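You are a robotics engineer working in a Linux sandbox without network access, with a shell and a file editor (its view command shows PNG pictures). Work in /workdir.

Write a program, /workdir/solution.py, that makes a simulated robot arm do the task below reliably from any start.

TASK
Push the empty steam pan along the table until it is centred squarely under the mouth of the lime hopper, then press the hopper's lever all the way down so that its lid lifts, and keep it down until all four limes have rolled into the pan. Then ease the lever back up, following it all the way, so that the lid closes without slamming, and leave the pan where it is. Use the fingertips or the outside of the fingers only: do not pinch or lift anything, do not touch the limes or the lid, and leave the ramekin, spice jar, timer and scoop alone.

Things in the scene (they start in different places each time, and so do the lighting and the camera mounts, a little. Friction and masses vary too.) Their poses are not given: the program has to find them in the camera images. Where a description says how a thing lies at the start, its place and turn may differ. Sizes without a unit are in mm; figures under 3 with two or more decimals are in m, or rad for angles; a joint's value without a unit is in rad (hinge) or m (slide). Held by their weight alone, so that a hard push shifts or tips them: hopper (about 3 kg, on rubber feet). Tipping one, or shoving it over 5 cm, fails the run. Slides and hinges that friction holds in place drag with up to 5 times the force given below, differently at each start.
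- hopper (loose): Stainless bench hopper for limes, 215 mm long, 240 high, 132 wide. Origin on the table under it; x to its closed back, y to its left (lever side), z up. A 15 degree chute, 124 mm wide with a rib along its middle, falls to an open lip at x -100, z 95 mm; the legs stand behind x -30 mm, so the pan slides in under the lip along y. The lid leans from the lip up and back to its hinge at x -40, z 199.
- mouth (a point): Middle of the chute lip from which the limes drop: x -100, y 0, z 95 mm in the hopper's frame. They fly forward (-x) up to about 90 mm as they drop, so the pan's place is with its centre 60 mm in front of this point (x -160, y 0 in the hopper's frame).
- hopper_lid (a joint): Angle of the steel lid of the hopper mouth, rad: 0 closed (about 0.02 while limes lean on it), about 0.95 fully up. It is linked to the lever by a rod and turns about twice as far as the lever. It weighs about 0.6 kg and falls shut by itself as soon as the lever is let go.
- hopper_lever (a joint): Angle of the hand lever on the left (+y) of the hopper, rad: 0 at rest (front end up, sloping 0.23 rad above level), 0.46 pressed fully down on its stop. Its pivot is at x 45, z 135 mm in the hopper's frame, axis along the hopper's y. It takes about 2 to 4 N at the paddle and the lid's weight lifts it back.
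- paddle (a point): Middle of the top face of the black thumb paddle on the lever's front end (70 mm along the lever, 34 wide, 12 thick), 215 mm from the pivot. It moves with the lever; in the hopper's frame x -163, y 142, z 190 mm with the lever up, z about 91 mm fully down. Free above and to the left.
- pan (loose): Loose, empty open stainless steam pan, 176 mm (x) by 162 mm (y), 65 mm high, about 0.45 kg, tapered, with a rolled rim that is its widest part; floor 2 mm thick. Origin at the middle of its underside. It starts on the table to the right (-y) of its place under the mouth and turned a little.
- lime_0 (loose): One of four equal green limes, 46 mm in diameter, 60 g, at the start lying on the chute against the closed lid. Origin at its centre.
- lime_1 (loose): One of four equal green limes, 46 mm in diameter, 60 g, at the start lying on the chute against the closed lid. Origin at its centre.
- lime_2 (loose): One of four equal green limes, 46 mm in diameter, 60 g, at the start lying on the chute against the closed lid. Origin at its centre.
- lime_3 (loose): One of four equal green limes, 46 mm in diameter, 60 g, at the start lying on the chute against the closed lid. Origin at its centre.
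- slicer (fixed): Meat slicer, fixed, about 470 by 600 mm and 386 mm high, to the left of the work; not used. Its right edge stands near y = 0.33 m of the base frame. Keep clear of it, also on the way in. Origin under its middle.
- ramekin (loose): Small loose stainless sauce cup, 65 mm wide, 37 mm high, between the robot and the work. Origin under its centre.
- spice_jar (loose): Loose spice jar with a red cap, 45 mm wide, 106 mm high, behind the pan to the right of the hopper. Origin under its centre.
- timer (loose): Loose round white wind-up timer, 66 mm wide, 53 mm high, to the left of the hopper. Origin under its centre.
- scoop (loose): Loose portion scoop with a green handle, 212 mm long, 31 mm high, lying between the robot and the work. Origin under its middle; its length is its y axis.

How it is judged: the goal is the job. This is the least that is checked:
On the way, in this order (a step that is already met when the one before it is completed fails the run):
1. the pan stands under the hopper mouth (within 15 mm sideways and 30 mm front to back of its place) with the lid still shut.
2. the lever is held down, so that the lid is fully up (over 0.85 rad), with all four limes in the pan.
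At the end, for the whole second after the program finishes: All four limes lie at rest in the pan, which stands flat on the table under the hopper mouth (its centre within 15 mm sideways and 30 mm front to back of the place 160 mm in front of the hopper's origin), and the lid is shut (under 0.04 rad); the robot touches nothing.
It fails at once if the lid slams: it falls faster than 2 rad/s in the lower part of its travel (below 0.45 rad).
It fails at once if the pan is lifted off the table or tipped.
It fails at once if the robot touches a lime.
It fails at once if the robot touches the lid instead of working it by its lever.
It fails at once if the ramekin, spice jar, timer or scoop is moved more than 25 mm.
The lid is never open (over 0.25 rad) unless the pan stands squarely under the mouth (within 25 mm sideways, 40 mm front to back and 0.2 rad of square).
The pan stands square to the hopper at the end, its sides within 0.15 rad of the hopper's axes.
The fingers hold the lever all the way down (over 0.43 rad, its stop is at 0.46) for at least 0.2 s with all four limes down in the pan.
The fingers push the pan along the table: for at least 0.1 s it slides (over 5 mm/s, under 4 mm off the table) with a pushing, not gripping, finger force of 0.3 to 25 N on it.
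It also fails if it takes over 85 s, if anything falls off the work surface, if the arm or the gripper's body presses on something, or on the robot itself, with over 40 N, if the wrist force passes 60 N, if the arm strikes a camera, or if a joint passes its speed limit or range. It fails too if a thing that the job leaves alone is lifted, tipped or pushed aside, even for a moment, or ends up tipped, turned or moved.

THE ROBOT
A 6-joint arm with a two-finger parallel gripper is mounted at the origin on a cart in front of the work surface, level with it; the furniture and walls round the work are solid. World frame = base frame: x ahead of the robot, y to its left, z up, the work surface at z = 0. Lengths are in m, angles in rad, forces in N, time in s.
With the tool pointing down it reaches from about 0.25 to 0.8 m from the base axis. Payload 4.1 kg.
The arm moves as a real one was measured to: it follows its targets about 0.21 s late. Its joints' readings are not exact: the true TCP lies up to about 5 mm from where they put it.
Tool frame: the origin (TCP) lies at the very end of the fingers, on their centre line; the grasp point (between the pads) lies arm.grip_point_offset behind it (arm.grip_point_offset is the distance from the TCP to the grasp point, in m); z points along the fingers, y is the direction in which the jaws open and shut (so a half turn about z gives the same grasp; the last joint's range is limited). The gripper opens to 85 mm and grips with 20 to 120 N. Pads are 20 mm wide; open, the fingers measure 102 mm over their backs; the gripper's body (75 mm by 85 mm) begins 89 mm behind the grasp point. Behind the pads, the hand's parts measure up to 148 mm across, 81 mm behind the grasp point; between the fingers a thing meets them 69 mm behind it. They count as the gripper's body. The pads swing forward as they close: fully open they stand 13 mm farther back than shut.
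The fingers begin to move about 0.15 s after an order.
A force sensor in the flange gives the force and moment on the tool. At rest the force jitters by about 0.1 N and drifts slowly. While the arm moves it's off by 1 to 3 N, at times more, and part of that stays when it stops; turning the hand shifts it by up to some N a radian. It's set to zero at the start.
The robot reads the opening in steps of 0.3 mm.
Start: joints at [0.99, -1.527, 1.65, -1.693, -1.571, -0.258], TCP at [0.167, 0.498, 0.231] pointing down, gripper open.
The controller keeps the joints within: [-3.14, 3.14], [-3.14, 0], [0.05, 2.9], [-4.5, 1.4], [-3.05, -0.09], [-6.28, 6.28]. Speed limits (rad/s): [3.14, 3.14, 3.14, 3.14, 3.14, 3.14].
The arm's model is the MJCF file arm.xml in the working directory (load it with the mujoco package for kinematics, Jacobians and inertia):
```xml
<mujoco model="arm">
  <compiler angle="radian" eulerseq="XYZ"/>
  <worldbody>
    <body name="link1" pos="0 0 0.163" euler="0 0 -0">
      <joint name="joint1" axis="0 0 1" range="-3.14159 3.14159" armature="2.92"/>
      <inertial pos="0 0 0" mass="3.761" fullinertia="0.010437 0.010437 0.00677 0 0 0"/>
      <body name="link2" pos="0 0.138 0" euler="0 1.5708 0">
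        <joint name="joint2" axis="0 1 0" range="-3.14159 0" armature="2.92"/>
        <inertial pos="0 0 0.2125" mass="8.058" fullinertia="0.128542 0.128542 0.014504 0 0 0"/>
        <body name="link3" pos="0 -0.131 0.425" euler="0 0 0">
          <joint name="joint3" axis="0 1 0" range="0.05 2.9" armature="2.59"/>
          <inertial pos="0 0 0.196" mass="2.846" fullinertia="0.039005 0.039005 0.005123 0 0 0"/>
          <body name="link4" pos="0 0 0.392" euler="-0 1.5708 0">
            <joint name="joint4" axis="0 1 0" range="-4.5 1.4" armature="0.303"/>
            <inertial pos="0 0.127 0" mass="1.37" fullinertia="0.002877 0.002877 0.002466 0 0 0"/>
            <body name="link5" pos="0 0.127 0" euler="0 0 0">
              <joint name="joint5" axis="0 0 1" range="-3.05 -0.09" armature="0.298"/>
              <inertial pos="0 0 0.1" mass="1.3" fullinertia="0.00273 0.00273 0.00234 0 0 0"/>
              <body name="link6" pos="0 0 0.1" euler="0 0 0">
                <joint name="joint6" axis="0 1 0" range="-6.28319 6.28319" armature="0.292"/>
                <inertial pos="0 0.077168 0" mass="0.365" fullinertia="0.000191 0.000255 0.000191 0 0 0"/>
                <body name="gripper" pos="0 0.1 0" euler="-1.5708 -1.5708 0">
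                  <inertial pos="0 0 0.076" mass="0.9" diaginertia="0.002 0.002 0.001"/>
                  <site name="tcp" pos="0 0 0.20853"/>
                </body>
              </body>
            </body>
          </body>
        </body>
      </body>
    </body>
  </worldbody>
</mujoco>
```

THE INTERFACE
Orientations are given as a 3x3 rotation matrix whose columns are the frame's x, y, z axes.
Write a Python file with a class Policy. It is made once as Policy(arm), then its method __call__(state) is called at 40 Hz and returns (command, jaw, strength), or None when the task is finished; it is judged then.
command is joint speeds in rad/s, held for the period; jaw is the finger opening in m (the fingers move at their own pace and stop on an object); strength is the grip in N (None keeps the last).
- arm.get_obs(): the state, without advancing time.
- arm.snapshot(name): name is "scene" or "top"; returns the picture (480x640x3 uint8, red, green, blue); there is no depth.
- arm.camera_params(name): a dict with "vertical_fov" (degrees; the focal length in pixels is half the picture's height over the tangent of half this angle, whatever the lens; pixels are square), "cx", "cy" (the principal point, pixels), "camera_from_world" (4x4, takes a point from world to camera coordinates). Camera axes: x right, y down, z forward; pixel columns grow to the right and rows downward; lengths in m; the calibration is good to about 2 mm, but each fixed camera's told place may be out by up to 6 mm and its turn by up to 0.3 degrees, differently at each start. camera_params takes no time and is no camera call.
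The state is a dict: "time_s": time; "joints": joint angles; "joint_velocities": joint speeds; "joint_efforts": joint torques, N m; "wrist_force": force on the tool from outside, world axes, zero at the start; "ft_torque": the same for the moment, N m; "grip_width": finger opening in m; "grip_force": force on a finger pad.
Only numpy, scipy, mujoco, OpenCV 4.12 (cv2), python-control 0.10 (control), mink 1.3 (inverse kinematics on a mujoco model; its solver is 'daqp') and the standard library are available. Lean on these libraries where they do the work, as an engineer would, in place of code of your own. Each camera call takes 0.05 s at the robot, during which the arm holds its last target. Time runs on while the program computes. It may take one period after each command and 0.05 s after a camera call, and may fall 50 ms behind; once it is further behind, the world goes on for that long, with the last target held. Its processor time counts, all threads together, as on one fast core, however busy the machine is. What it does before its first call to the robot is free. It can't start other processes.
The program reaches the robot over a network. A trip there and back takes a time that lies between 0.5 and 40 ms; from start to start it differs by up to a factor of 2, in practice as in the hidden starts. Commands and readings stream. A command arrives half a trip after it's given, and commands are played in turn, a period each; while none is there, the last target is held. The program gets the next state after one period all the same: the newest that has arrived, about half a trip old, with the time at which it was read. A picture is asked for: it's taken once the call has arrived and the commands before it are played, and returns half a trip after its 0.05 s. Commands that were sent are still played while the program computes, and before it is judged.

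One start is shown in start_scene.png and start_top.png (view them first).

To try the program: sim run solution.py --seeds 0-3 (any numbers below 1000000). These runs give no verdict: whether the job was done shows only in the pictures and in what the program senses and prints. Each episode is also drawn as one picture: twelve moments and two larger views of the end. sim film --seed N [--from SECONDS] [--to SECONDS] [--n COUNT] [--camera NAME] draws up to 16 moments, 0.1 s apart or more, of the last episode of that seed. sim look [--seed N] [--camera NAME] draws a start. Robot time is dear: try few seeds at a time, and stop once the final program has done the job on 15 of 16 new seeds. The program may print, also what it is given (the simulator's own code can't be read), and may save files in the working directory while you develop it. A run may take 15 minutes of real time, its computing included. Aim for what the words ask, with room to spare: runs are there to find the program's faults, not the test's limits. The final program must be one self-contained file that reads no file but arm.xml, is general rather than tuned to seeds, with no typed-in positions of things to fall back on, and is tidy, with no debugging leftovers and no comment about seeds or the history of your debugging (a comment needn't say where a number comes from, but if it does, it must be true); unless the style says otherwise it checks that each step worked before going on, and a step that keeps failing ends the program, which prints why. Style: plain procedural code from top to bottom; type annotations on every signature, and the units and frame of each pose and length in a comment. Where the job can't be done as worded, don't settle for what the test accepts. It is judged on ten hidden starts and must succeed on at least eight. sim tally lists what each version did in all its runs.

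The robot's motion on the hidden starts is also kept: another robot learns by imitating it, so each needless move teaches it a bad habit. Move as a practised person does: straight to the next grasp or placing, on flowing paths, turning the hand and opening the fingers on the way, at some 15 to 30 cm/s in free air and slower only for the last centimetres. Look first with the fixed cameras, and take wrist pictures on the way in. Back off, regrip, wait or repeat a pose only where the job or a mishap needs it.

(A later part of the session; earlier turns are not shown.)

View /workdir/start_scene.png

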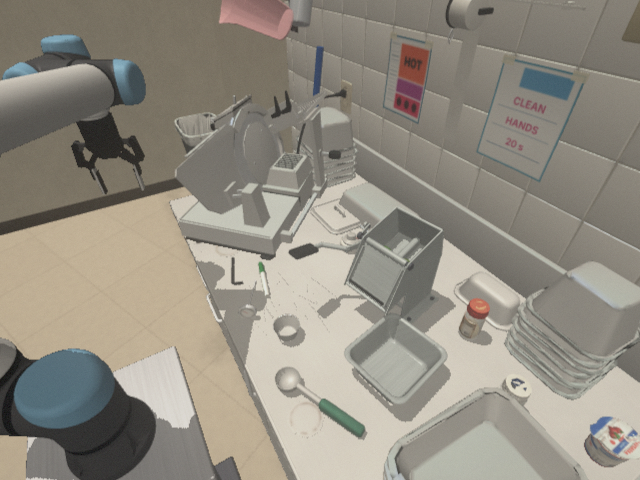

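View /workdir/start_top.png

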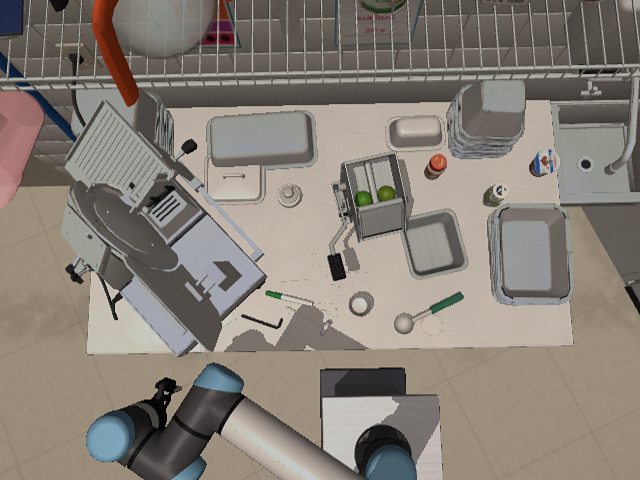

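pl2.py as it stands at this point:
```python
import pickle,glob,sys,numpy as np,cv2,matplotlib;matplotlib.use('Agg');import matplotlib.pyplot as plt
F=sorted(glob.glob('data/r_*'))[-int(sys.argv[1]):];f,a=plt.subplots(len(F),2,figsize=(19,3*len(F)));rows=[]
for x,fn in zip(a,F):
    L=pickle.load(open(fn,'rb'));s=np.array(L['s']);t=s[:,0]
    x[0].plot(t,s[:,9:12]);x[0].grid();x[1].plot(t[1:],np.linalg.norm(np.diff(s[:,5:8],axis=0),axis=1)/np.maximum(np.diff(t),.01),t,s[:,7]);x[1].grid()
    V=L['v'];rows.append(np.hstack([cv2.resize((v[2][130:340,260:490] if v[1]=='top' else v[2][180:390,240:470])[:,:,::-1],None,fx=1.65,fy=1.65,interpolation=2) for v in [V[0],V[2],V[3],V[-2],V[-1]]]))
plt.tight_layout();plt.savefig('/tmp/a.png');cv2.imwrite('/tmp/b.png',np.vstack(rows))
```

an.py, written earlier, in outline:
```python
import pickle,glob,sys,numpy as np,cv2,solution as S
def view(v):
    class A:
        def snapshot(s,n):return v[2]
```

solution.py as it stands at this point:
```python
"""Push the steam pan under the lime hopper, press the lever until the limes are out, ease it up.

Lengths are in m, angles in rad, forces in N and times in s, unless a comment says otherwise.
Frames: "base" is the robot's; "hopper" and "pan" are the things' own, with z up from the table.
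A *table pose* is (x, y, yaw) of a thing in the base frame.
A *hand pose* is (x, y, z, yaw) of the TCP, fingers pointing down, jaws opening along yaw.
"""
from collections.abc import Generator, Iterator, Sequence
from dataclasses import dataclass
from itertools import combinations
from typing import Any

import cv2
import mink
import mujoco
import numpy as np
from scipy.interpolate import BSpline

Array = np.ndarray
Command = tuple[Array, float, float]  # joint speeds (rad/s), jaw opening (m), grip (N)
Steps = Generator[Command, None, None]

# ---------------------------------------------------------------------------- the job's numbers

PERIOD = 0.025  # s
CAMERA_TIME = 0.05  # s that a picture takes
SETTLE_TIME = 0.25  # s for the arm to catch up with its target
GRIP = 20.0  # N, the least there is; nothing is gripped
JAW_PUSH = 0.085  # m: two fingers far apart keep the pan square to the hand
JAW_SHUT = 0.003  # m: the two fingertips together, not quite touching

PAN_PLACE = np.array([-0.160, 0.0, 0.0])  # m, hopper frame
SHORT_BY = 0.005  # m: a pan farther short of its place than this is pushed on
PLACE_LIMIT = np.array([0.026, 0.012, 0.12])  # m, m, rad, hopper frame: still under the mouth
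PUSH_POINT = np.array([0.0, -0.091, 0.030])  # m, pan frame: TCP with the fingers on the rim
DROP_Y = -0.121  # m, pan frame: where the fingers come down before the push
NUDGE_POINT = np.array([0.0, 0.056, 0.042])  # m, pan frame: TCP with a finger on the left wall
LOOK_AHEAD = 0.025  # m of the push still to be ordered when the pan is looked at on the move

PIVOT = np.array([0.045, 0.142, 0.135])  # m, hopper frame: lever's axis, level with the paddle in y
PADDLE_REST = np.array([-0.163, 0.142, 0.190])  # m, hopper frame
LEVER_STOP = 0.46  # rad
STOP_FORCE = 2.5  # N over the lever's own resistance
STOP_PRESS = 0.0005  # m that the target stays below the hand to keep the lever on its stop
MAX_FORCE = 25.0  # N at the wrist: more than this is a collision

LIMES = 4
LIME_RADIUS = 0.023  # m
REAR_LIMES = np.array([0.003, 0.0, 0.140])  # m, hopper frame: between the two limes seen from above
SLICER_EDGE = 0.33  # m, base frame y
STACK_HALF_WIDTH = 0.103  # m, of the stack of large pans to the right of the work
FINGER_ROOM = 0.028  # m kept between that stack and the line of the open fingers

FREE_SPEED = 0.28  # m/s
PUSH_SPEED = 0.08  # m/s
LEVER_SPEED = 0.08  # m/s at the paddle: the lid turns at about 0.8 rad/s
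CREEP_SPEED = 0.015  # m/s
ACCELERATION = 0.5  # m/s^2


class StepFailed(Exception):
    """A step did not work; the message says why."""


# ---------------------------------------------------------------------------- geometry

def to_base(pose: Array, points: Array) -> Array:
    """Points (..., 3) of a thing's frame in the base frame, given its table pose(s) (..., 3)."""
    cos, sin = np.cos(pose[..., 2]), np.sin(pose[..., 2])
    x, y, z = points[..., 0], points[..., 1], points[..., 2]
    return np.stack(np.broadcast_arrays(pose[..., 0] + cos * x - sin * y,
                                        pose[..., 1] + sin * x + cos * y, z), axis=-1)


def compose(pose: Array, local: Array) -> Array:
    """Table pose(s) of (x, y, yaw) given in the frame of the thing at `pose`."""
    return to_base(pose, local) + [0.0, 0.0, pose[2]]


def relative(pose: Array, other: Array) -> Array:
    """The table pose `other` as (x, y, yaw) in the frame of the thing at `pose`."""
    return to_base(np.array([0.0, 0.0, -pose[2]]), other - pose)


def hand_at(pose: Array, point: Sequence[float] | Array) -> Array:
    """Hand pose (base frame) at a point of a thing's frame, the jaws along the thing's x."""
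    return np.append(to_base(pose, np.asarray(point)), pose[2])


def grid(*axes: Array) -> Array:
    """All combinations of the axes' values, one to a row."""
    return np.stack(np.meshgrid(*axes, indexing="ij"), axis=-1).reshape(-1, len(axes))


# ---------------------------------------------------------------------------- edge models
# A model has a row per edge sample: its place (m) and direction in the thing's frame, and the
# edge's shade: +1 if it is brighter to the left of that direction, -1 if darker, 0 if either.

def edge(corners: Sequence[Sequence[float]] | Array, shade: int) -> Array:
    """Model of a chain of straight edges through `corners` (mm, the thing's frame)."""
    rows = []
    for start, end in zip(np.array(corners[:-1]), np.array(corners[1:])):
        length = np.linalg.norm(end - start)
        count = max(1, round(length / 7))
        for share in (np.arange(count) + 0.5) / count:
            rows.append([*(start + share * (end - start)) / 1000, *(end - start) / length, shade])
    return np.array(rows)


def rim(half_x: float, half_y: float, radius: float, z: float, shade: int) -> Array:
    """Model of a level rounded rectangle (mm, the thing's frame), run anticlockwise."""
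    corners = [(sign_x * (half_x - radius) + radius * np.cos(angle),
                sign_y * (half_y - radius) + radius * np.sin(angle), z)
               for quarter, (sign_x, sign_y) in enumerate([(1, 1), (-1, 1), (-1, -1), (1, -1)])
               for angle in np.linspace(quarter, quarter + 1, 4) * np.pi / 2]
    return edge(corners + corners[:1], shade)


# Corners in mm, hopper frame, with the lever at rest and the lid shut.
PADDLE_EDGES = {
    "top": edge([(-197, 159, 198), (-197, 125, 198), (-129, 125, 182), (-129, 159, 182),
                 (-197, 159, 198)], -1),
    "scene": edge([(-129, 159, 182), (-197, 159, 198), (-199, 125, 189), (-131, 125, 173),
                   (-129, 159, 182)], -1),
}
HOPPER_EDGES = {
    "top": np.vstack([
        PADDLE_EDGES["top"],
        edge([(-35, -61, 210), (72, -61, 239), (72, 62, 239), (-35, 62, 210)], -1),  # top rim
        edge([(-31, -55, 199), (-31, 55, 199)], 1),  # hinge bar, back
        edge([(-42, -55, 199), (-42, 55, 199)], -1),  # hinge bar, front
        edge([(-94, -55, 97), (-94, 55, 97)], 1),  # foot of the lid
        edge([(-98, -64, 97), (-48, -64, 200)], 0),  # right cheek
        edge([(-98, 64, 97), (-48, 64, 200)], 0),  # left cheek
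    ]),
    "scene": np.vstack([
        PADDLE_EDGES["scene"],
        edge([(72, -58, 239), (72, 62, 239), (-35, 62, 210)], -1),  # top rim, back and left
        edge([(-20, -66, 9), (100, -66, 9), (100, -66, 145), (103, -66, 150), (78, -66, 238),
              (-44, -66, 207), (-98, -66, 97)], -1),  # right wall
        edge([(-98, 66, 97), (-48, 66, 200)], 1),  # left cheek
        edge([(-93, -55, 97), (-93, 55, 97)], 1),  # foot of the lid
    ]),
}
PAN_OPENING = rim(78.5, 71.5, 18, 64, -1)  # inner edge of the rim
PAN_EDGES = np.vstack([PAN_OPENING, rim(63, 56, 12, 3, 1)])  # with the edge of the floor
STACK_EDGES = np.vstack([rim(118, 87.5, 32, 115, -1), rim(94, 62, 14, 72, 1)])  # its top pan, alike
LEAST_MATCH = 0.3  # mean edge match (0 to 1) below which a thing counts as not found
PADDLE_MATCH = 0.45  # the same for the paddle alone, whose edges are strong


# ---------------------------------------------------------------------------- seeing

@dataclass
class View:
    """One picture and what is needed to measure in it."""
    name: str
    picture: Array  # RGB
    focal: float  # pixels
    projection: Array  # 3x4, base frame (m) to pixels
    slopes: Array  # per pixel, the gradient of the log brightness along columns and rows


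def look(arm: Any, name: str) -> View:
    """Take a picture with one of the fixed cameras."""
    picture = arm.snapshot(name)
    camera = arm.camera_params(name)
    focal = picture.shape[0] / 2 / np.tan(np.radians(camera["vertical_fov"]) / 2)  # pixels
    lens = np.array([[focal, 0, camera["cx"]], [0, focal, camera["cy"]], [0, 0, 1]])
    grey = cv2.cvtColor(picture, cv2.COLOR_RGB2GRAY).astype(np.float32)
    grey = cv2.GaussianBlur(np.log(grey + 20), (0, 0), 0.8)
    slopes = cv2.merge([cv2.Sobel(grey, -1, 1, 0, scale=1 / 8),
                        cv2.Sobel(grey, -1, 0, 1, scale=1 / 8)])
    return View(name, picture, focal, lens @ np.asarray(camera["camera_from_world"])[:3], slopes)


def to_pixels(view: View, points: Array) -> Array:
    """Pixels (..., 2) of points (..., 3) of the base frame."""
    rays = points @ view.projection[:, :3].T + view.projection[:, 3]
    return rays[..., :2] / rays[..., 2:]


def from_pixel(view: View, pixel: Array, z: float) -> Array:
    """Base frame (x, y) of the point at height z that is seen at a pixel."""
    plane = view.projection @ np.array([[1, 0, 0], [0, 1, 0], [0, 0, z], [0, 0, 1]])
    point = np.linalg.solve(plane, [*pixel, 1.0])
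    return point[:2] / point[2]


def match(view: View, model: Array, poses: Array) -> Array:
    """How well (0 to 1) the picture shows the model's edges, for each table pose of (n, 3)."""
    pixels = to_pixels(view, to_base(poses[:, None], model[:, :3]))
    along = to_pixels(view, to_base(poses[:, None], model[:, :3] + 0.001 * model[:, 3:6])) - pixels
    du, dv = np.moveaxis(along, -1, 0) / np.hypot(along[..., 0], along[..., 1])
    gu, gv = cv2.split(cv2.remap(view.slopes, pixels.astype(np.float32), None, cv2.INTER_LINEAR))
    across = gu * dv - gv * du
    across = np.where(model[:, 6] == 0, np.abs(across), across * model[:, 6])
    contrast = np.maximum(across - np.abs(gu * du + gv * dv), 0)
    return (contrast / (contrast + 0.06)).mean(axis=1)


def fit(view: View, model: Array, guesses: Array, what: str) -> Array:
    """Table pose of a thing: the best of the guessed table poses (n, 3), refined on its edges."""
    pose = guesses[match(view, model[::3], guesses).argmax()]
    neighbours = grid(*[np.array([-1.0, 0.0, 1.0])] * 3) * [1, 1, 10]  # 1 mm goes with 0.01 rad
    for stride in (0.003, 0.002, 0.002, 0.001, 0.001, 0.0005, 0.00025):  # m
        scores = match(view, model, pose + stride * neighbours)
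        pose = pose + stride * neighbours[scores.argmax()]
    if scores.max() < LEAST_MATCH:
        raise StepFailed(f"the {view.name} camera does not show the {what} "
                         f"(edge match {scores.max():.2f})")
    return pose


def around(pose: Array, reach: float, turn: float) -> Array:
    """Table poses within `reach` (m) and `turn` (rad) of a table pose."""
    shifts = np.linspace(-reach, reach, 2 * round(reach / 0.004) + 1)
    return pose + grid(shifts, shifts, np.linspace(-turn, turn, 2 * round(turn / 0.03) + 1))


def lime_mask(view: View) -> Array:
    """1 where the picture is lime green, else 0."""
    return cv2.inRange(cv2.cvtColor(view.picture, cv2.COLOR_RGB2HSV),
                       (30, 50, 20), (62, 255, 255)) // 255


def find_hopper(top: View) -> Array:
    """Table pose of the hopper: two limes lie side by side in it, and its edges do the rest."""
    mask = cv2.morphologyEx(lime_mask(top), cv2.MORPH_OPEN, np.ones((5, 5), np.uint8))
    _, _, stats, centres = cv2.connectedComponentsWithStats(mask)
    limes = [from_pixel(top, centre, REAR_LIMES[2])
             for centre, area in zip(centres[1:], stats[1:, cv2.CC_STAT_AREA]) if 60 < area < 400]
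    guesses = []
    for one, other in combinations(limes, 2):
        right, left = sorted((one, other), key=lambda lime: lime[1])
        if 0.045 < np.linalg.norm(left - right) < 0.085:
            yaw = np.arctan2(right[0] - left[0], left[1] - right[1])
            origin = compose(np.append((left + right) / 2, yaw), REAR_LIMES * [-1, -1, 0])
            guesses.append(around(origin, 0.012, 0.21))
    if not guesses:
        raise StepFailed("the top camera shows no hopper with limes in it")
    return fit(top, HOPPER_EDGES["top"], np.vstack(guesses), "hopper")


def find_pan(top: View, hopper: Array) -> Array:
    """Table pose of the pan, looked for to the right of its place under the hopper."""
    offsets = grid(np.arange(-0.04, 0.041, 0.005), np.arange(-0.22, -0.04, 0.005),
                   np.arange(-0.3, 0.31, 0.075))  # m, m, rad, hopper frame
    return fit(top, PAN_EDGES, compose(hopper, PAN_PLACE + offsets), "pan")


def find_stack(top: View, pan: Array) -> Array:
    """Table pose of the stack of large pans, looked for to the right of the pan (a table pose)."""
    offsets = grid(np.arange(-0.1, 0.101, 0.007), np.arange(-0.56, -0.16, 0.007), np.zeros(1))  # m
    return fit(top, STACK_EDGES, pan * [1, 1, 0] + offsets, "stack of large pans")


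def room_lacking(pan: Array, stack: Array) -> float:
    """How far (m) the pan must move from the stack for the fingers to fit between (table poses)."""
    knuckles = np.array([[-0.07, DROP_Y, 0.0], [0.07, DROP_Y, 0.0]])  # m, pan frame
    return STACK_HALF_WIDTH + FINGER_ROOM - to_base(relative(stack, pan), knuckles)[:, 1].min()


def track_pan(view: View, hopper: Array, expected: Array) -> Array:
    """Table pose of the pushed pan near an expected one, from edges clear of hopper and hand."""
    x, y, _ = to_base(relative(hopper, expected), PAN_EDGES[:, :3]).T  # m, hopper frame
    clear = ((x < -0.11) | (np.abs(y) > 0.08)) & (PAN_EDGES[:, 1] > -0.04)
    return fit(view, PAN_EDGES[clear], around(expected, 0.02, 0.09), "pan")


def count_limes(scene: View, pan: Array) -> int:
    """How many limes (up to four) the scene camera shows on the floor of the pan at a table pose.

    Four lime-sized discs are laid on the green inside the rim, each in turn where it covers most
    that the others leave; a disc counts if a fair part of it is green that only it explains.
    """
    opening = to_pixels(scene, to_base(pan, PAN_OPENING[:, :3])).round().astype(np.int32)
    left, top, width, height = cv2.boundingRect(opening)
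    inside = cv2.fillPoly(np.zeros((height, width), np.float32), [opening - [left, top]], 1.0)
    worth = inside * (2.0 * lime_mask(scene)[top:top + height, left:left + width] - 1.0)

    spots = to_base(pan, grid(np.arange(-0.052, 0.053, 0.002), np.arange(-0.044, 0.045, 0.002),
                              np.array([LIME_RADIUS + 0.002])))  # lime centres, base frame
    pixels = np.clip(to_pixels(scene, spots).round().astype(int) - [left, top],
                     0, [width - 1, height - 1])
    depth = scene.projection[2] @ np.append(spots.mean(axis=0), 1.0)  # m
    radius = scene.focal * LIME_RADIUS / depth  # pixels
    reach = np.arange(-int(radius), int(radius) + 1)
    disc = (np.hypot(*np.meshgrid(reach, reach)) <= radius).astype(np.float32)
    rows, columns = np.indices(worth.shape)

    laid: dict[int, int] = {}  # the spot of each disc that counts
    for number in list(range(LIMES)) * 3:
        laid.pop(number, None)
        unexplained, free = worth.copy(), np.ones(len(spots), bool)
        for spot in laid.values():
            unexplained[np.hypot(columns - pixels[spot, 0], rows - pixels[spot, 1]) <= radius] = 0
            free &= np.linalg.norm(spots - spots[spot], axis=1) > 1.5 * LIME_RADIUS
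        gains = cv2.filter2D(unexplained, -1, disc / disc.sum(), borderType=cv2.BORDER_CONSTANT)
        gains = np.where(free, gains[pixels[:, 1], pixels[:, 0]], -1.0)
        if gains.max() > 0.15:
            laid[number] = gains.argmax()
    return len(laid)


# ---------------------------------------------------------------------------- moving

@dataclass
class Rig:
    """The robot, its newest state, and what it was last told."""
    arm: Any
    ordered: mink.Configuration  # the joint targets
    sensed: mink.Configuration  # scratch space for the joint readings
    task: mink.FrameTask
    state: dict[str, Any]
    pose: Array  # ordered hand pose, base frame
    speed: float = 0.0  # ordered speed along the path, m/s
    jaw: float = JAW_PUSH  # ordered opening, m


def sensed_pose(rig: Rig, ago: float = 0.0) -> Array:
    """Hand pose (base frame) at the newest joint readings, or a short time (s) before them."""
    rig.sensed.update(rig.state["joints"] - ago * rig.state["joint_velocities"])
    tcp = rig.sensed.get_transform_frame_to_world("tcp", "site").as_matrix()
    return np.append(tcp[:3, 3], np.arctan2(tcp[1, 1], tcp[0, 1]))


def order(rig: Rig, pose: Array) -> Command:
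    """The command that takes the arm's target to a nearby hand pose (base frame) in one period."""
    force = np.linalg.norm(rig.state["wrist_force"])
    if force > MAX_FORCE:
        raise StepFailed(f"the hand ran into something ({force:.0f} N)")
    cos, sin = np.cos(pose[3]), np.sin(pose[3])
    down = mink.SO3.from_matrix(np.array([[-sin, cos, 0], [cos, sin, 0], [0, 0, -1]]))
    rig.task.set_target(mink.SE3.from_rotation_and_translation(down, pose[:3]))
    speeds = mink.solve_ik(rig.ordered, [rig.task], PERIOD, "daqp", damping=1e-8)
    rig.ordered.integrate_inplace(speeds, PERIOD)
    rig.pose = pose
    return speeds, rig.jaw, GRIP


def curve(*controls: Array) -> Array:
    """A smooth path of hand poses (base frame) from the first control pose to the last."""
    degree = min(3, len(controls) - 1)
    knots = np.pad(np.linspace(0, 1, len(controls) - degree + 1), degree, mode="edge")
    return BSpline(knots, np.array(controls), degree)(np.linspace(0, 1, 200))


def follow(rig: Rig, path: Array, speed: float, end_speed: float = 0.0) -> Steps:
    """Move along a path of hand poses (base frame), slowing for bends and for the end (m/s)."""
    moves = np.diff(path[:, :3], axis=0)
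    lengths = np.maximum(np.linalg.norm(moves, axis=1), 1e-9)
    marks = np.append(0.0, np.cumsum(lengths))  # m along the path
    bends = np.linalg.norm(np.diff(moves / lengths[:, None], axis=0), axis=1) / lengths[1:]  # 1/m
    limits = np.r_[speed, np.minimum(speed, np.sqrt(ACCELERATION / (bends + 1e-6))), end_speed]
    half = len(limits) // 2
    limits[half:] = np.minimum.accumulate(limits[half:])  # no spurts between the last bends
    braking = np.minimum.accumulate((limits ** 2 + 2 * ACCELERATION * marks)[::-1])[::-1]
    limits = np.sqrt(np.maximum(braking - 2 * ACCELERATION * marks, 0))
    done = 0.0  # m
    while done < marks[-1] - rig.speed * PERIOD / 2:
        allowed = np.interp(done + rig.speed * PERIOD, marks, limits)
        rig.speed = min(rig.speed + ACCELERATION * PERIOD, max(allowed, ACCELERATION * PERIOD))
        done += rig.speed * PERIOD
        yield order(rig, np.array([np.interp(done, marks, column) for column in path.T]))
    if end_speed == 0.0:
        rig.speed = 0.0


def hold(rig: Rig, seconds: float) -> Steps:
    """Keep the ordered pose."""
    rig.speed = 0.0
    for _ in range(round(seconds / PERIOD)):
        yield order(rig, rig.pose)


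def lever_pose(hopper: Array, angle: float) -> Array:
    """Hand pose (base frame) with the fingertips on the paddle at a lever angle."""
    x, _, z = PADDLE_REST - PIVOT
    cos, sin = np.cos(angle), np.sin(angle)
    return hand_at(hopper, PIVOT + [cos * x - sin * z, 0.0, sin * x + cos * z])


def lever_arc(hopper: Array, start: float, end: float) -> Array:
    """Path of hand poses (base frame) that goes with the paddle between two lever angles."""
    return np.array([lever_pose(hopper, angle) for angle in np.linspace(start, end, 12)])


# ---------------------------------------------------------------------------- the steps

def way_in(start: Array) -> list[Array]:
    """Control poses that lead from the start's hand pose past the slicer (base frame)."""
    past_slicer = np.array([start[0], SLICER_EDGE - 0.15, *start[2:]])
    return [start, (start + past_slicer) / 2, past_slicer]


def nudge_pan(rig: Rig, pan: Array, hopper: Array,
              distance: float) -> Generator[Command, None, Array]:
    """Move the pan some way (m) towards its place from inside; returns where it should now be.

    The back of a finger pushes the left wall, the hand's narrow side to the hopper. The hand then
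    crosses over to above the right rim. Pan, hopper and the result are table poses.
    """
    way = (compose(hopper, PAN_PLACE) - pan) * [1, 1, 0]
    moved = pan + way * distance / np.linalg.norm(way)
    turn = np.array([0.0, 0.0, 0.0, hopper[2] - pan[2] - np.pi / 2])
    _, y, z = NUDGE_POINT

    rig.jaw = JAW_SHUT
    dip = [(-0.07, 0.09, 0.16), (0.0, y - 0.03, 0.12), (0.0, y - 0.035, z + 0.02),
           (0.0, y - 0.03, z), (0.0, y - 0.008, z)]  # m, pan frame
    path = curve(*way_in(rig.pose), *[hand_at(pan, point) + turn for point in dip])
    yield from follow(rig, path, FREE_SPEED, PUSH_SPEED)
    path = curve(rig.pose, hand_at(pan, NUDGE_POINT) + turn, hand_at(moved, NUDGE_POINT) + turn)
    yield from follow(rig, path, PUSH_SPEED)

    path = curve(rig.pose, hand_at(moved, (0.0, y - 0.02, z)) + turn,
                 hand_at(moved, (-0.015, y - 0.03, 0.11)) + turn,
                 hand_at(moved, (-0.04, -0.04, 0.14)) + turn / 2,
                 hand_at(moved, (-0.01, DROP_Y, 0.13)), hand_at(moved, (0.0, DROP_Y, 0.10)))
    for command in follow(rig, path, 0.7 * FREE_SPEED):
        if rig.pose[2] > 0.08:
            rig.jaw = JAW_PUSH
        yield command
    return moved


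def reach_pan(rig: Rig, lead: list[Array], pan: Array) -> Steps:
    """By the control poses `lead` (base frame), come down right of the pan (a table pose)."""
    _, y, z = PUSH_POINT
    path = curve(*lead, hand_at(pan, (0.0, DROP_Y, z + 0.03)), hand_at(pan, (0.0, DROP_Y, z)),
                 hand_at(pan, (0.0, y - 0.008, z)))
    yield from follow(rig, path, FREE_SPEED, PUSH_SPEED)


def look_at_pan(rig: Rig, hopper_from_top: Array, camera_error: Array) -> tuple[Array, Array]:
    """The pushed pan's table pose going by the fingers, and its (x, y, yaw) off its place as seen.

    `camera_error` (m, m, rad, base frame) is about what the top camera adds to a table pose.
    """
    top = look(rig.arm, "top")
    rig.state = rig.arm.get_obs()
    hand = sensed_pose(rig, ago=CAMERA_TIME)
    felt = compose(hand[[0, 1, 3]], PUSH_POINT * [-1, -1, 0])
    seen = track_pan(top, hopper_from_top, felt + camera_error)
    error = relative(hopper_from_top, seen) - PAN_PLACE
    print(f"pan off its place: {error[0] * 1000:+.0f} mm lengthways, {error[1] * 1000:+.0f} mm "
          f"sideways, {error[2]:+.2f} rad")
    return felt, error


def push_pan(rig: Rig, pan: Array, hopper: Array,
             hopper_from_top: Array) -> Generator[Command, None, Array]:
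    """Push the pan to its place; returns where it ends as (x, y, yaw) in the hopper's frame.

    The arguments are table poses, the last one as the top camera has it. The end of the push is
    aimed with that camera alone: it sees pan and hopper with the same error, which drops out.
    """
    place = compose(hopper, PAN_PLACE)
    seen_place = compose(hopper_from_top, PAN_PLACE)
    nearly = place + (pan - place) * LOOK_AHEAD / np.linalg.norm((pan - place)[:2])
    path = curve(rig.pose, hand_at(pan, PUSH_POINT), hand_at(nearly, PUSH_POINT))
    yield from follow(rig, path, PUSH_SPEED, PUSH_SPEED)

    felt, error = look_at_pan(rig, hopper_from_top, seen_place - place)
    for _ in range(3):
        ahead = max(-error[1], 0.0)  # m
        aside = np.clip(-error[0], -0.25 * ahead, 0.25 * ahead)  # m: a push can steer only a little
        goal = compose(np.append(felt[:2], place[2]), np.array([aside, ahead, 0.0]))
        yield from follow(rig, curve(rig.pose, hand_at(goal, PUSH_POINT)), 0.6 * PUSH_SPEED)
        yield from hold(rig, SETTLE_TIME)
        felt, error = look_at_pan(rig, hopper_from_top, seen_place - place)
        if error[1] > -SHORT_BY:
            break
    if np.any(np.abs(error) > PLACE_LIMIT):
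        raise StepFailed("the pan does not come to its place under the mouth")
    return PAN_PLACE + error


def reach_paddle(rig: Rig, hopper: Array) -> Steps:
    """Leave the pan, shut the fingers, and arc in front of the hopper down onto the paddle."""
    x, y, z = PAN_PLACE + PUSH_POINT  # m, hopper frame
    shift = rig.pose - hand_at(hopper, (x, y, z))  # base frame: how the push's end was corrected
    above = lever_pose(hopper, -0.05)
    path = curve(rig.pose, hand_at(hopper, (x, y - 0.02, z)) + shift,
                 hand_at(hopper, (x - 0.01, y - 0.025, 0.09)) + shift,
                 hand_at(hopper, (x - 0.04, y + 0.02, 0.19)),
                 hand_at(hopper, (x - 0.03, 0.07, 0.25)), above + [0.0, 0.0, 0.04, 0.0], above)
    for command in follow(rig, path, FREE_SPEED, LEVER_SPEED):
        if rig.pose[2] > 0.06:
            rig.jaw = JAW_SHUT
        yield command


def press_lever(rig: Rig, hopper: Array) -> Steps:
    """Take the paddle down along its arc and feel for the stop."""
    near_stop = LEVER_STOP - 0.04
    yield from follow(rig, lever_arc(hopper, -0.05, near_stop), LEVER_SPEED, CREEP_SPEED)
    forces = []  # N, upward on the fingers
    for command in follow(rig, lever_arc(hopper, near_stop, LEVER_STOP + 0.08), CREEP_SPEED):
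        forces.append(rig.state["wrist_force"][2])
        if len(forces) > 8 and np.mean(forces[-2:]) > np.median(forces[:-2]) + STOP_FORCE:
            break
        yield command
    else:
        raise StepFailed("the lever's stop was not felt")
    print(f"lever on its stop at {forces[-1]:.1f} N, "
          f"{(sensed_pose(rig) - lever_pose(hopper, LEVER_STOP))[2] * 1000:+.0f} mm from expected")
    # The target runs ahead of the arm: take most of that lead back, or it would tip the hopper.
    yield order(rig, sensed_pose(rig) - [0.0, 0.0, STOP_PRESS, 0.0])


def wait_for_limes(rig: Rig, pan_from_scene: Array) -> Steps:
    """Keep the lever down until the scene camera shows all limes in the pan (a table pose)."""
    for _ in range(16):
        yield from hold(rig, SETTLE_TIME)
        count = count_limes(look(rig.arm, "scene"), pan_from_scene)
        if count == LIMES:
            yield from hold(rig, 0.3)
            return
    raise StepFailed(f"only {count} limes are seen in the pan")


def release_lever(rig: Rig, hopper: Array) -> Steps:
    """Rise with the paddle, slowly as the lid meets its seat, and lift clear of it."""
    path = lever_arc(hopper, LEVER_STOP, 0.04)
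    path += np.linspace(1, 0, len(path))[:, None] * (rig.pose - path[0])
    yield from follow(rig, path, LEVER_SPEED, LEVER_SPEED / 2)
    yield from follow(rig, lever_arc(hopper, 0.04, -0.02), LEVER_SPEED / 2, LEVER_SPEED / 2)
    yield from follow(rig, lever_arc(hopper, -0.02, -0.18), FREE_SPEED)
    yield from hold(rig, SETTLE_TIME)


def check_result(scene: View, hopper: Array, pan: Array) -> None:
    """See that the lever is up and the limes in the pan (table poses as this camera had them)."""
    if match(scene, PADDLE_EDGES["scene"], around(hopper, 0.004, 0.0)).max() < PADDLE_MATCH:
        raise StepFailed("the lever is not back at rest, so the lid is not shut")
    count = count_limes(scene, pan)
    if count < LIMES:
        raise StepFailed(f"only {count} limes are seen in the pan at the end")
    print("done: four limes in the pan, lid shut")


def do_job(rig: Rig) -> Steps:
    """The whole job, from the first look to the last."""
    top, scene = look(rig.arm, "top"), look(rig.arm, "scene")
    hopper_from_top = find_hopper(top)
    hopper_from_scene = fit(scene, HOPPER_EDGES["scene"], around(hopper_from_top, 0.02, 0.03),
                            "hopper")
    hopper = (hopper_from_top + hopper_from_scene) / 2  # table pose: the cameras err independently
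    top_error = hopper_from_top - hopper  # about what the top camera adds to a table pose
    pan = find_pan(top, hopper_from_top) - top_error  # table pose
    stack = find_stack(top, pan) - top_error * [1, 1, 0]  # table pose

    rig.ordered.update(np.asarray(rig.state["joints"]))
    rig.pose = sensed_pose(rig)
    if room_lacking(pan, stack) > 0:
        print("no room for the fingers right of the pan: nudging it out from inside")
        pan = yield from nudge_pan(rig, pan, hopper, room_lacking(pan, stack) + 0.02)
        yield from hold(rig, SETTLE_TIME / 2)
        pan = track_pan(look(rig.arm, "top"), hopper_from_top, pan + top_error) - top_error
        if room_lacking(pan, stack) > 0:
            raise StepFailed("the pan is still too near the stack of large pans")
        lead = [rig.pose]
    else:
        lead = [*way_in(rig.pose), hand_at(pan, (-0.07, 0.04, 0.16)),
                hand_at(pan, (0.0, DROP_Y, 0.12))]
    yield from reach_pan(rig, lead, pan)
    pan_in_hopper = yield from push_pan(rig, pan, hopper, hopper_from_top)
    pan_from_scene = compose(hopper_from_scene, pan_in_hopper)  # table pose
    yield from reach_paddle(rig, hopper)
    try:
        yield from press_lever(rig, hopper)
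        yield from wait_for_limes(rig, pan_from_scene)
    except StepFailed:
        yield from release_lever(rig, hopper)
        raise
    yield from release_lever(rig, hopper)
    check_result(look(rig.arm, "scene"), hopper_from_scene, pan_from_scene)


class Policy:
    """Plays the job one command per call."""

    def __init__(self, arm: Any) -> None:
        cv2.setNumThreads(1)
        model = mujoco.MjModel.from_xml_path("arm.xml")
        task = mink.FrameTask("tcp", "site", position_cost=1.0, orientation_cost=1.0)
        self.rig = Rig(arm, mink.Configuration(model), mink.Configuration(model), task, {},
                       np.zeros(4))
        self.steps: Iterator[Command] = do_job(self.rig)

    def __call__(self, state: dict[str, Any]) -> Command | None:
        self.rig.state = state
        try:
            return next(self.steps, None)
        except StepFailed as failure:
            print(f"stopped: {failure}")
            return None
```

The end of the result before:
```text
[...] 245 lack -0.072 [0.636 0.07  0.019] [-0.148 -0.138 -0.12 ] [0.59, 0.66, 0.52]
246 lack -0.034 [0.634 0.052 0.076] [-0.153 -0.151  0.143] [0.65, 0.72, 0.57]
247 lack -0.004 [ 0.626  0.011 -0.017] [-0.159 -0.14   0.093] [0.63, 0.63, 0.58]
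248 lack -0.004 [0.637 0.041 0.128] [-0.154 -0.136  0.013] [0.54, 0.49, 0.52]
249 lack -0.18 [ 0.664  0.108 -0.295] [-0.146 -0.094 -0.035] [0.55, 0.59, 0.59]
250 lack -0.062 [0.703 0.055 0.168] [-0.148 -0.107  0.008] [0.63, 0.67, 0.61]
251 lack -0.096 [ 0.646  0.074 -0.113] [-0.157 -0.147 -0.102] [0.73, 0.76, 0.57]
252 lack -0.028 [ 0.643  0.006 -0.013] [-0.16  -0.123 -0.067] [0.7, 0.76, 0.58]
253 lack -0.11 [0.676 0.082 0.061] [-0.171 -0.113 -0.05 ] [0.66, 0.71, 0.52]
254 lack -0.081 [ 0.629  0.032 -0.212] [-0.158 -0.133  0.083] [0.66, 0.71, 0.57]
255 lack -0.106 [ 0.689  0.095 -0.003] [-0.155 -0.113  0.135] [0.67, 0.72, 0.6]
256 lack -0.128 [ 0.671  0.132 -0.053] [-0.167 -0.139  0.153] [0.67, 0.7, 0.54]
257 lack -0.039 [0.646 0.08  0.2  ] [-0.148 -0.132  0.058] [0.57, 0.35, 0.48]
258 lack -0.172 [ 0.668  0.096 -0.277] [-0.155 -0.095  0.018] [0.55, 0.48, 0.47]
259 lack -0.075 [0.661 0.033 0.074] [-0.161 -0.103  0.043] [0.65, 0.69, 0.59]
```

```bash
cd /workdir; sed -i 's/0.7 \* FREE_SPEED/0.6 * FREE_SPEED/' solution.py; cat solution.py wrap.txt > dev.py; sim run dev.py --seeds 115,240,247,257; python pl2.py 4
```

View /tmp/a.png

View /tmp/b.png

```text
seed 115: ran (18.69 s, 0.05 s of it while the program computed)
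  peaks (forces smoothed over 0.04 s; joint_speed as a share of its limit): {'wrist_N': 9.6, 'joint_speed': 0.61}
  printed:
      match top hopper [0.69]
      match scene hopper [0.68]
      match top pan [0.74]
      match top stack of large pans [0.52]
    no room for the fingers right of the pan: nudging it out from inside
      match top pan [0.78]
      match top pan [0.76]
    pan off its place: -3 mm lengthways, -42 mm sideways, +0.02 rad
      match top pan [0.75]
    pan off its place: -0 mm lengthways, -0 mm sideways, +0.03 rad
    lever on its stop at 5.6 N, -2 mm from expected
      paddle 0.69
    done: four limes in the pan, lid shut
seed 240: ran (18.77 s, 0.07 s of it while the program computed)
  peaks (forces smoothed over 0.04 s; joint_speed as a share of its limit): {'wrist_N': 9.95, 'joint_speed': 0.65}
  printed:
      match top hopper [0.7]
      match scene hopper [0.67]
      match top pan [0.72]
      match top stack of large pans [0.6]
    no room for the fingers right of the pan: nudging it out from inside
      match top pan [0.7]
      match top pan [0.7]
    pan off its place: -3 mm lengthways, -39 mm sideways, +0.02 rad
      match top pan [0.7]
    pan off its place: -1 mm lengthways, -2 mm sideways, +0.03 rad
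    lever on its stop at 6.0 N, -3 mm from expected
      paddle 0.74
    done: four limes in the pan, lid shut
seed 247: ran (15.64 s, 0.06 s of it while the program computed)
  peaks (forces smoothed over 0.04 s; joint_speed as a share of its limit): {'wrist_N': 8.25, 'joint_speed': 0.4}
  printed:
      match top hopper [0.68]
      match scene hopper [0.53]
      match top pan [0.66]
      match top stack of large pans [0.56]
      match top pan [0.63]
    pan off its place: -2 mm lengthways, -39 mm sideways, +0.04 rad
      match top pan [0.64]
    pan off its place: -0 mm lengthways, -0 mm sideways, +0.02 rad
    lever on its stop at 5.4 N, -3 mm from expected
      paddle 0.65
    done: four limes in the pan, lid shut
seed 257: ran (15.68 s, 0.07 s of it while the program computed)
  peaks (forces smoothed over 0.04 s; joint_speed as a share of its limit): {'wrist_N': 9.36, 'joint_speed': 0.4}
  printed:
      match top hopper [0.64]
      match scene hopper [0.53]
      match top pan [0.46]
      match top stack of large pans [0.43]
      match top pan [0.46]
    pan off its place: +3 mm lengthways, -40 mm sideways, +0.03 rad
      match top pan [0.56]
    pan off its place: +0 mm lengthways, -1 mm sideways, +0.01 rad
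    lever on its stop at 6.6 N, -2 mm from expected
      paddle 0.74
    done: four limes in the pan, lid shut
seed 115 drawn, picture: /workdir/pics/film_46_115.png
seed 240 drawn, picture: /workdir/pics/film_46_240.png
seed 247 drawn, picture: /workdir/pics/film_46_247.png
seed 257 drawn, picture: /workdir/pics/film_46_257.png
4 run
```

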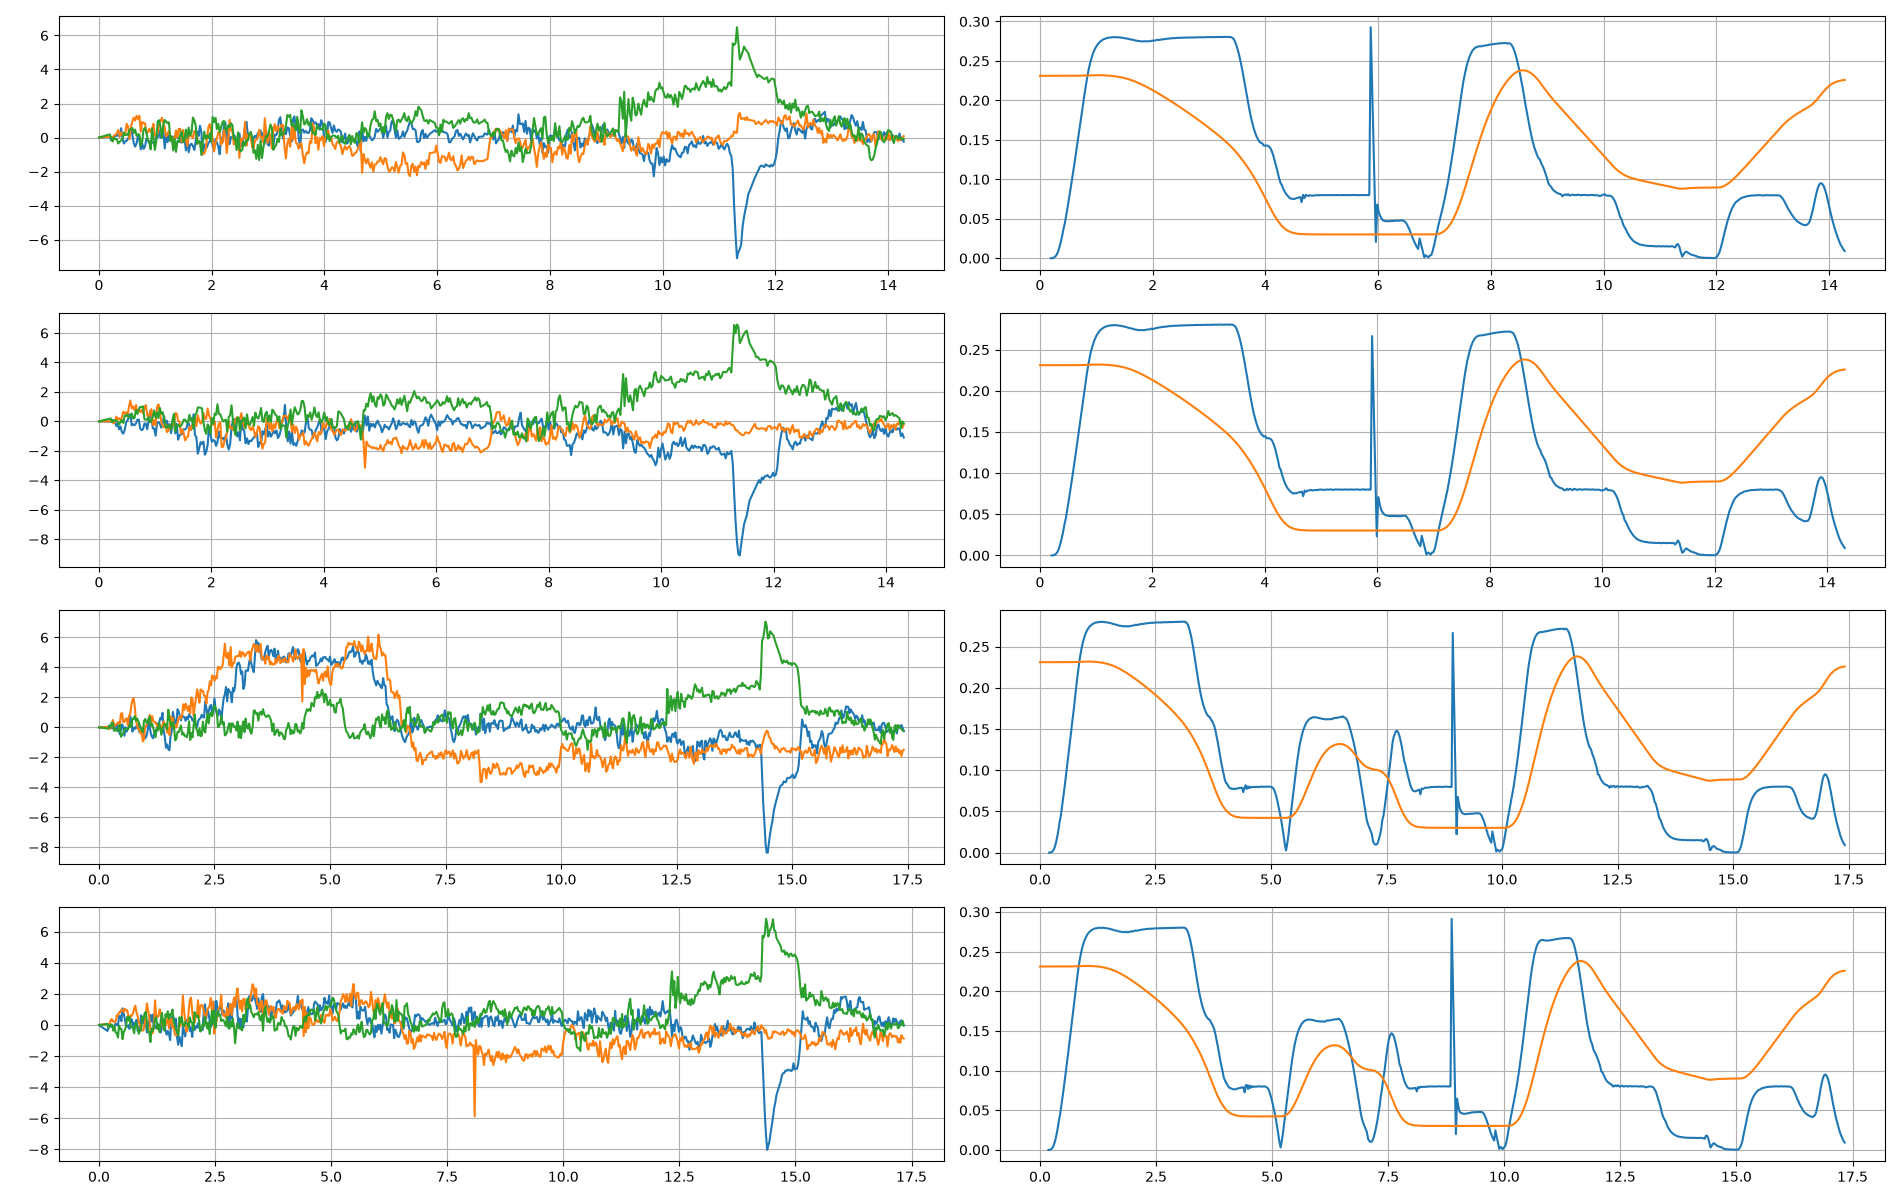

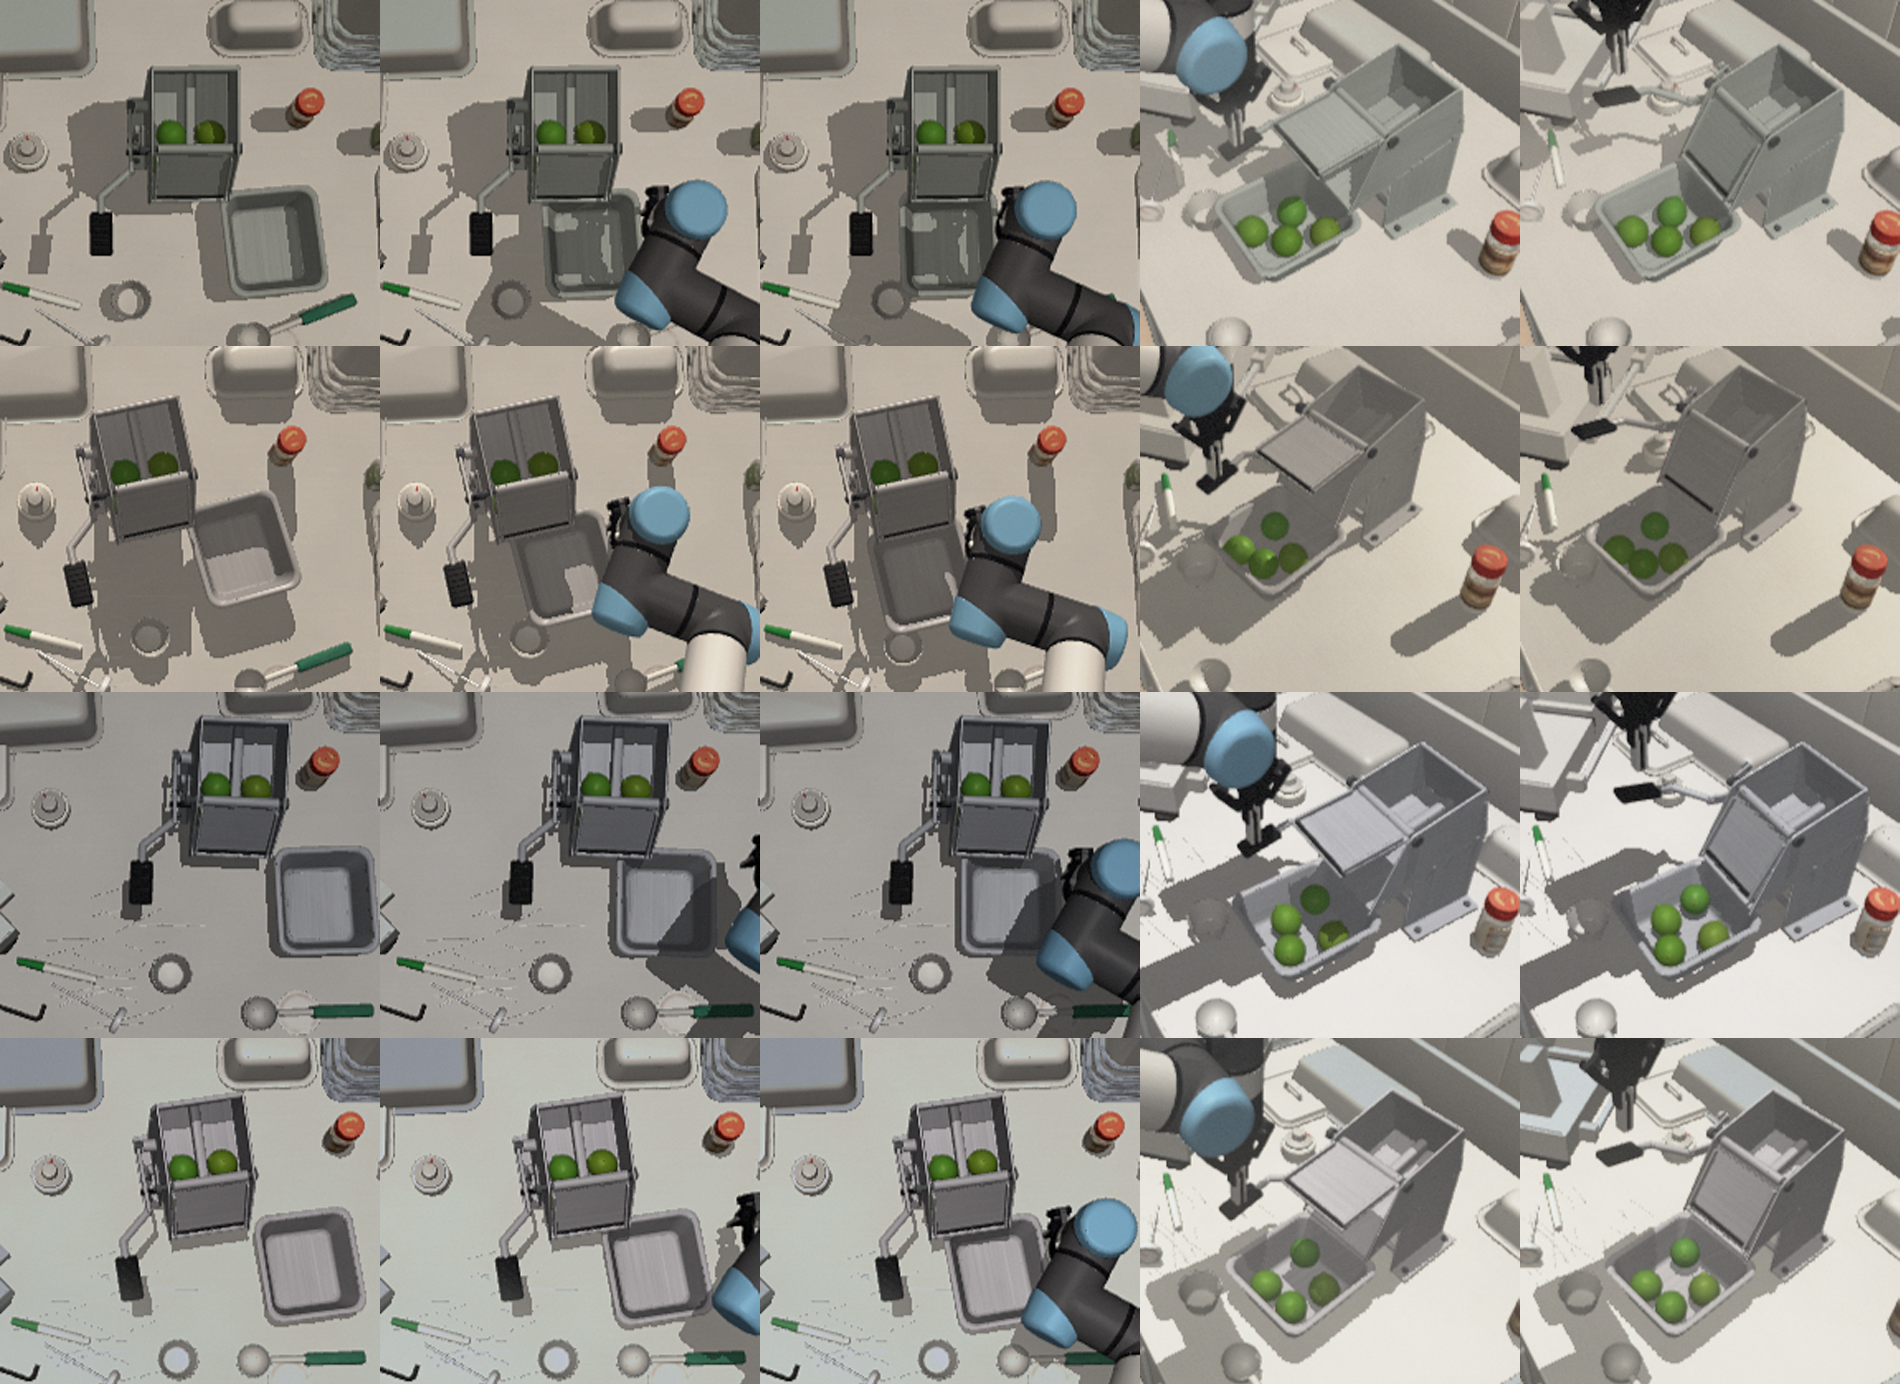

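```bash
cd /workdir; python - <<'E'
from an import *
L=pickle.load(open(sorted(glob.glob('data/r_*'))[-3],'rb'));f=L['f'];h=f[0];ims=[]
print(h,S.relative(h,f[2]))
for v in (L['v'][0],L['v'][2],L['v'][3]):
    w=view(v);U,V=np.meshgrid(np.arange(.12,-.26,-.0006),np.arange(-.04,-.36,-.0006));X=np.stack([V,U,0*U+.037],-1)
    im=cv2.remap(v[2],S.to_pixels(w,S.to_base(h,X)).astype(np.float32),None,2)[:,:,::-1].copy()
    for x in np.arange(-.34,-.04,.02):
        cv2.putText(im,f'{x*1000:.0f}',(0,int((-.04-x)/.0006)+4),0,.4,(0,0,255))
        for y in np.arange(-.24,.12,.02):cv2.circle(im,(int((.12-y)/.0006),int((-.04-x)/.0006)),1,(0,0,255),-1)
    ims.append(im)
cv2.imwrite('/tmp/a.png',np.hstack(ims))
E
```

View /tmp/a.png

```text
[0.6737 0.0806 0.2079] [-0.1459 -0.1393  0.0525]
```

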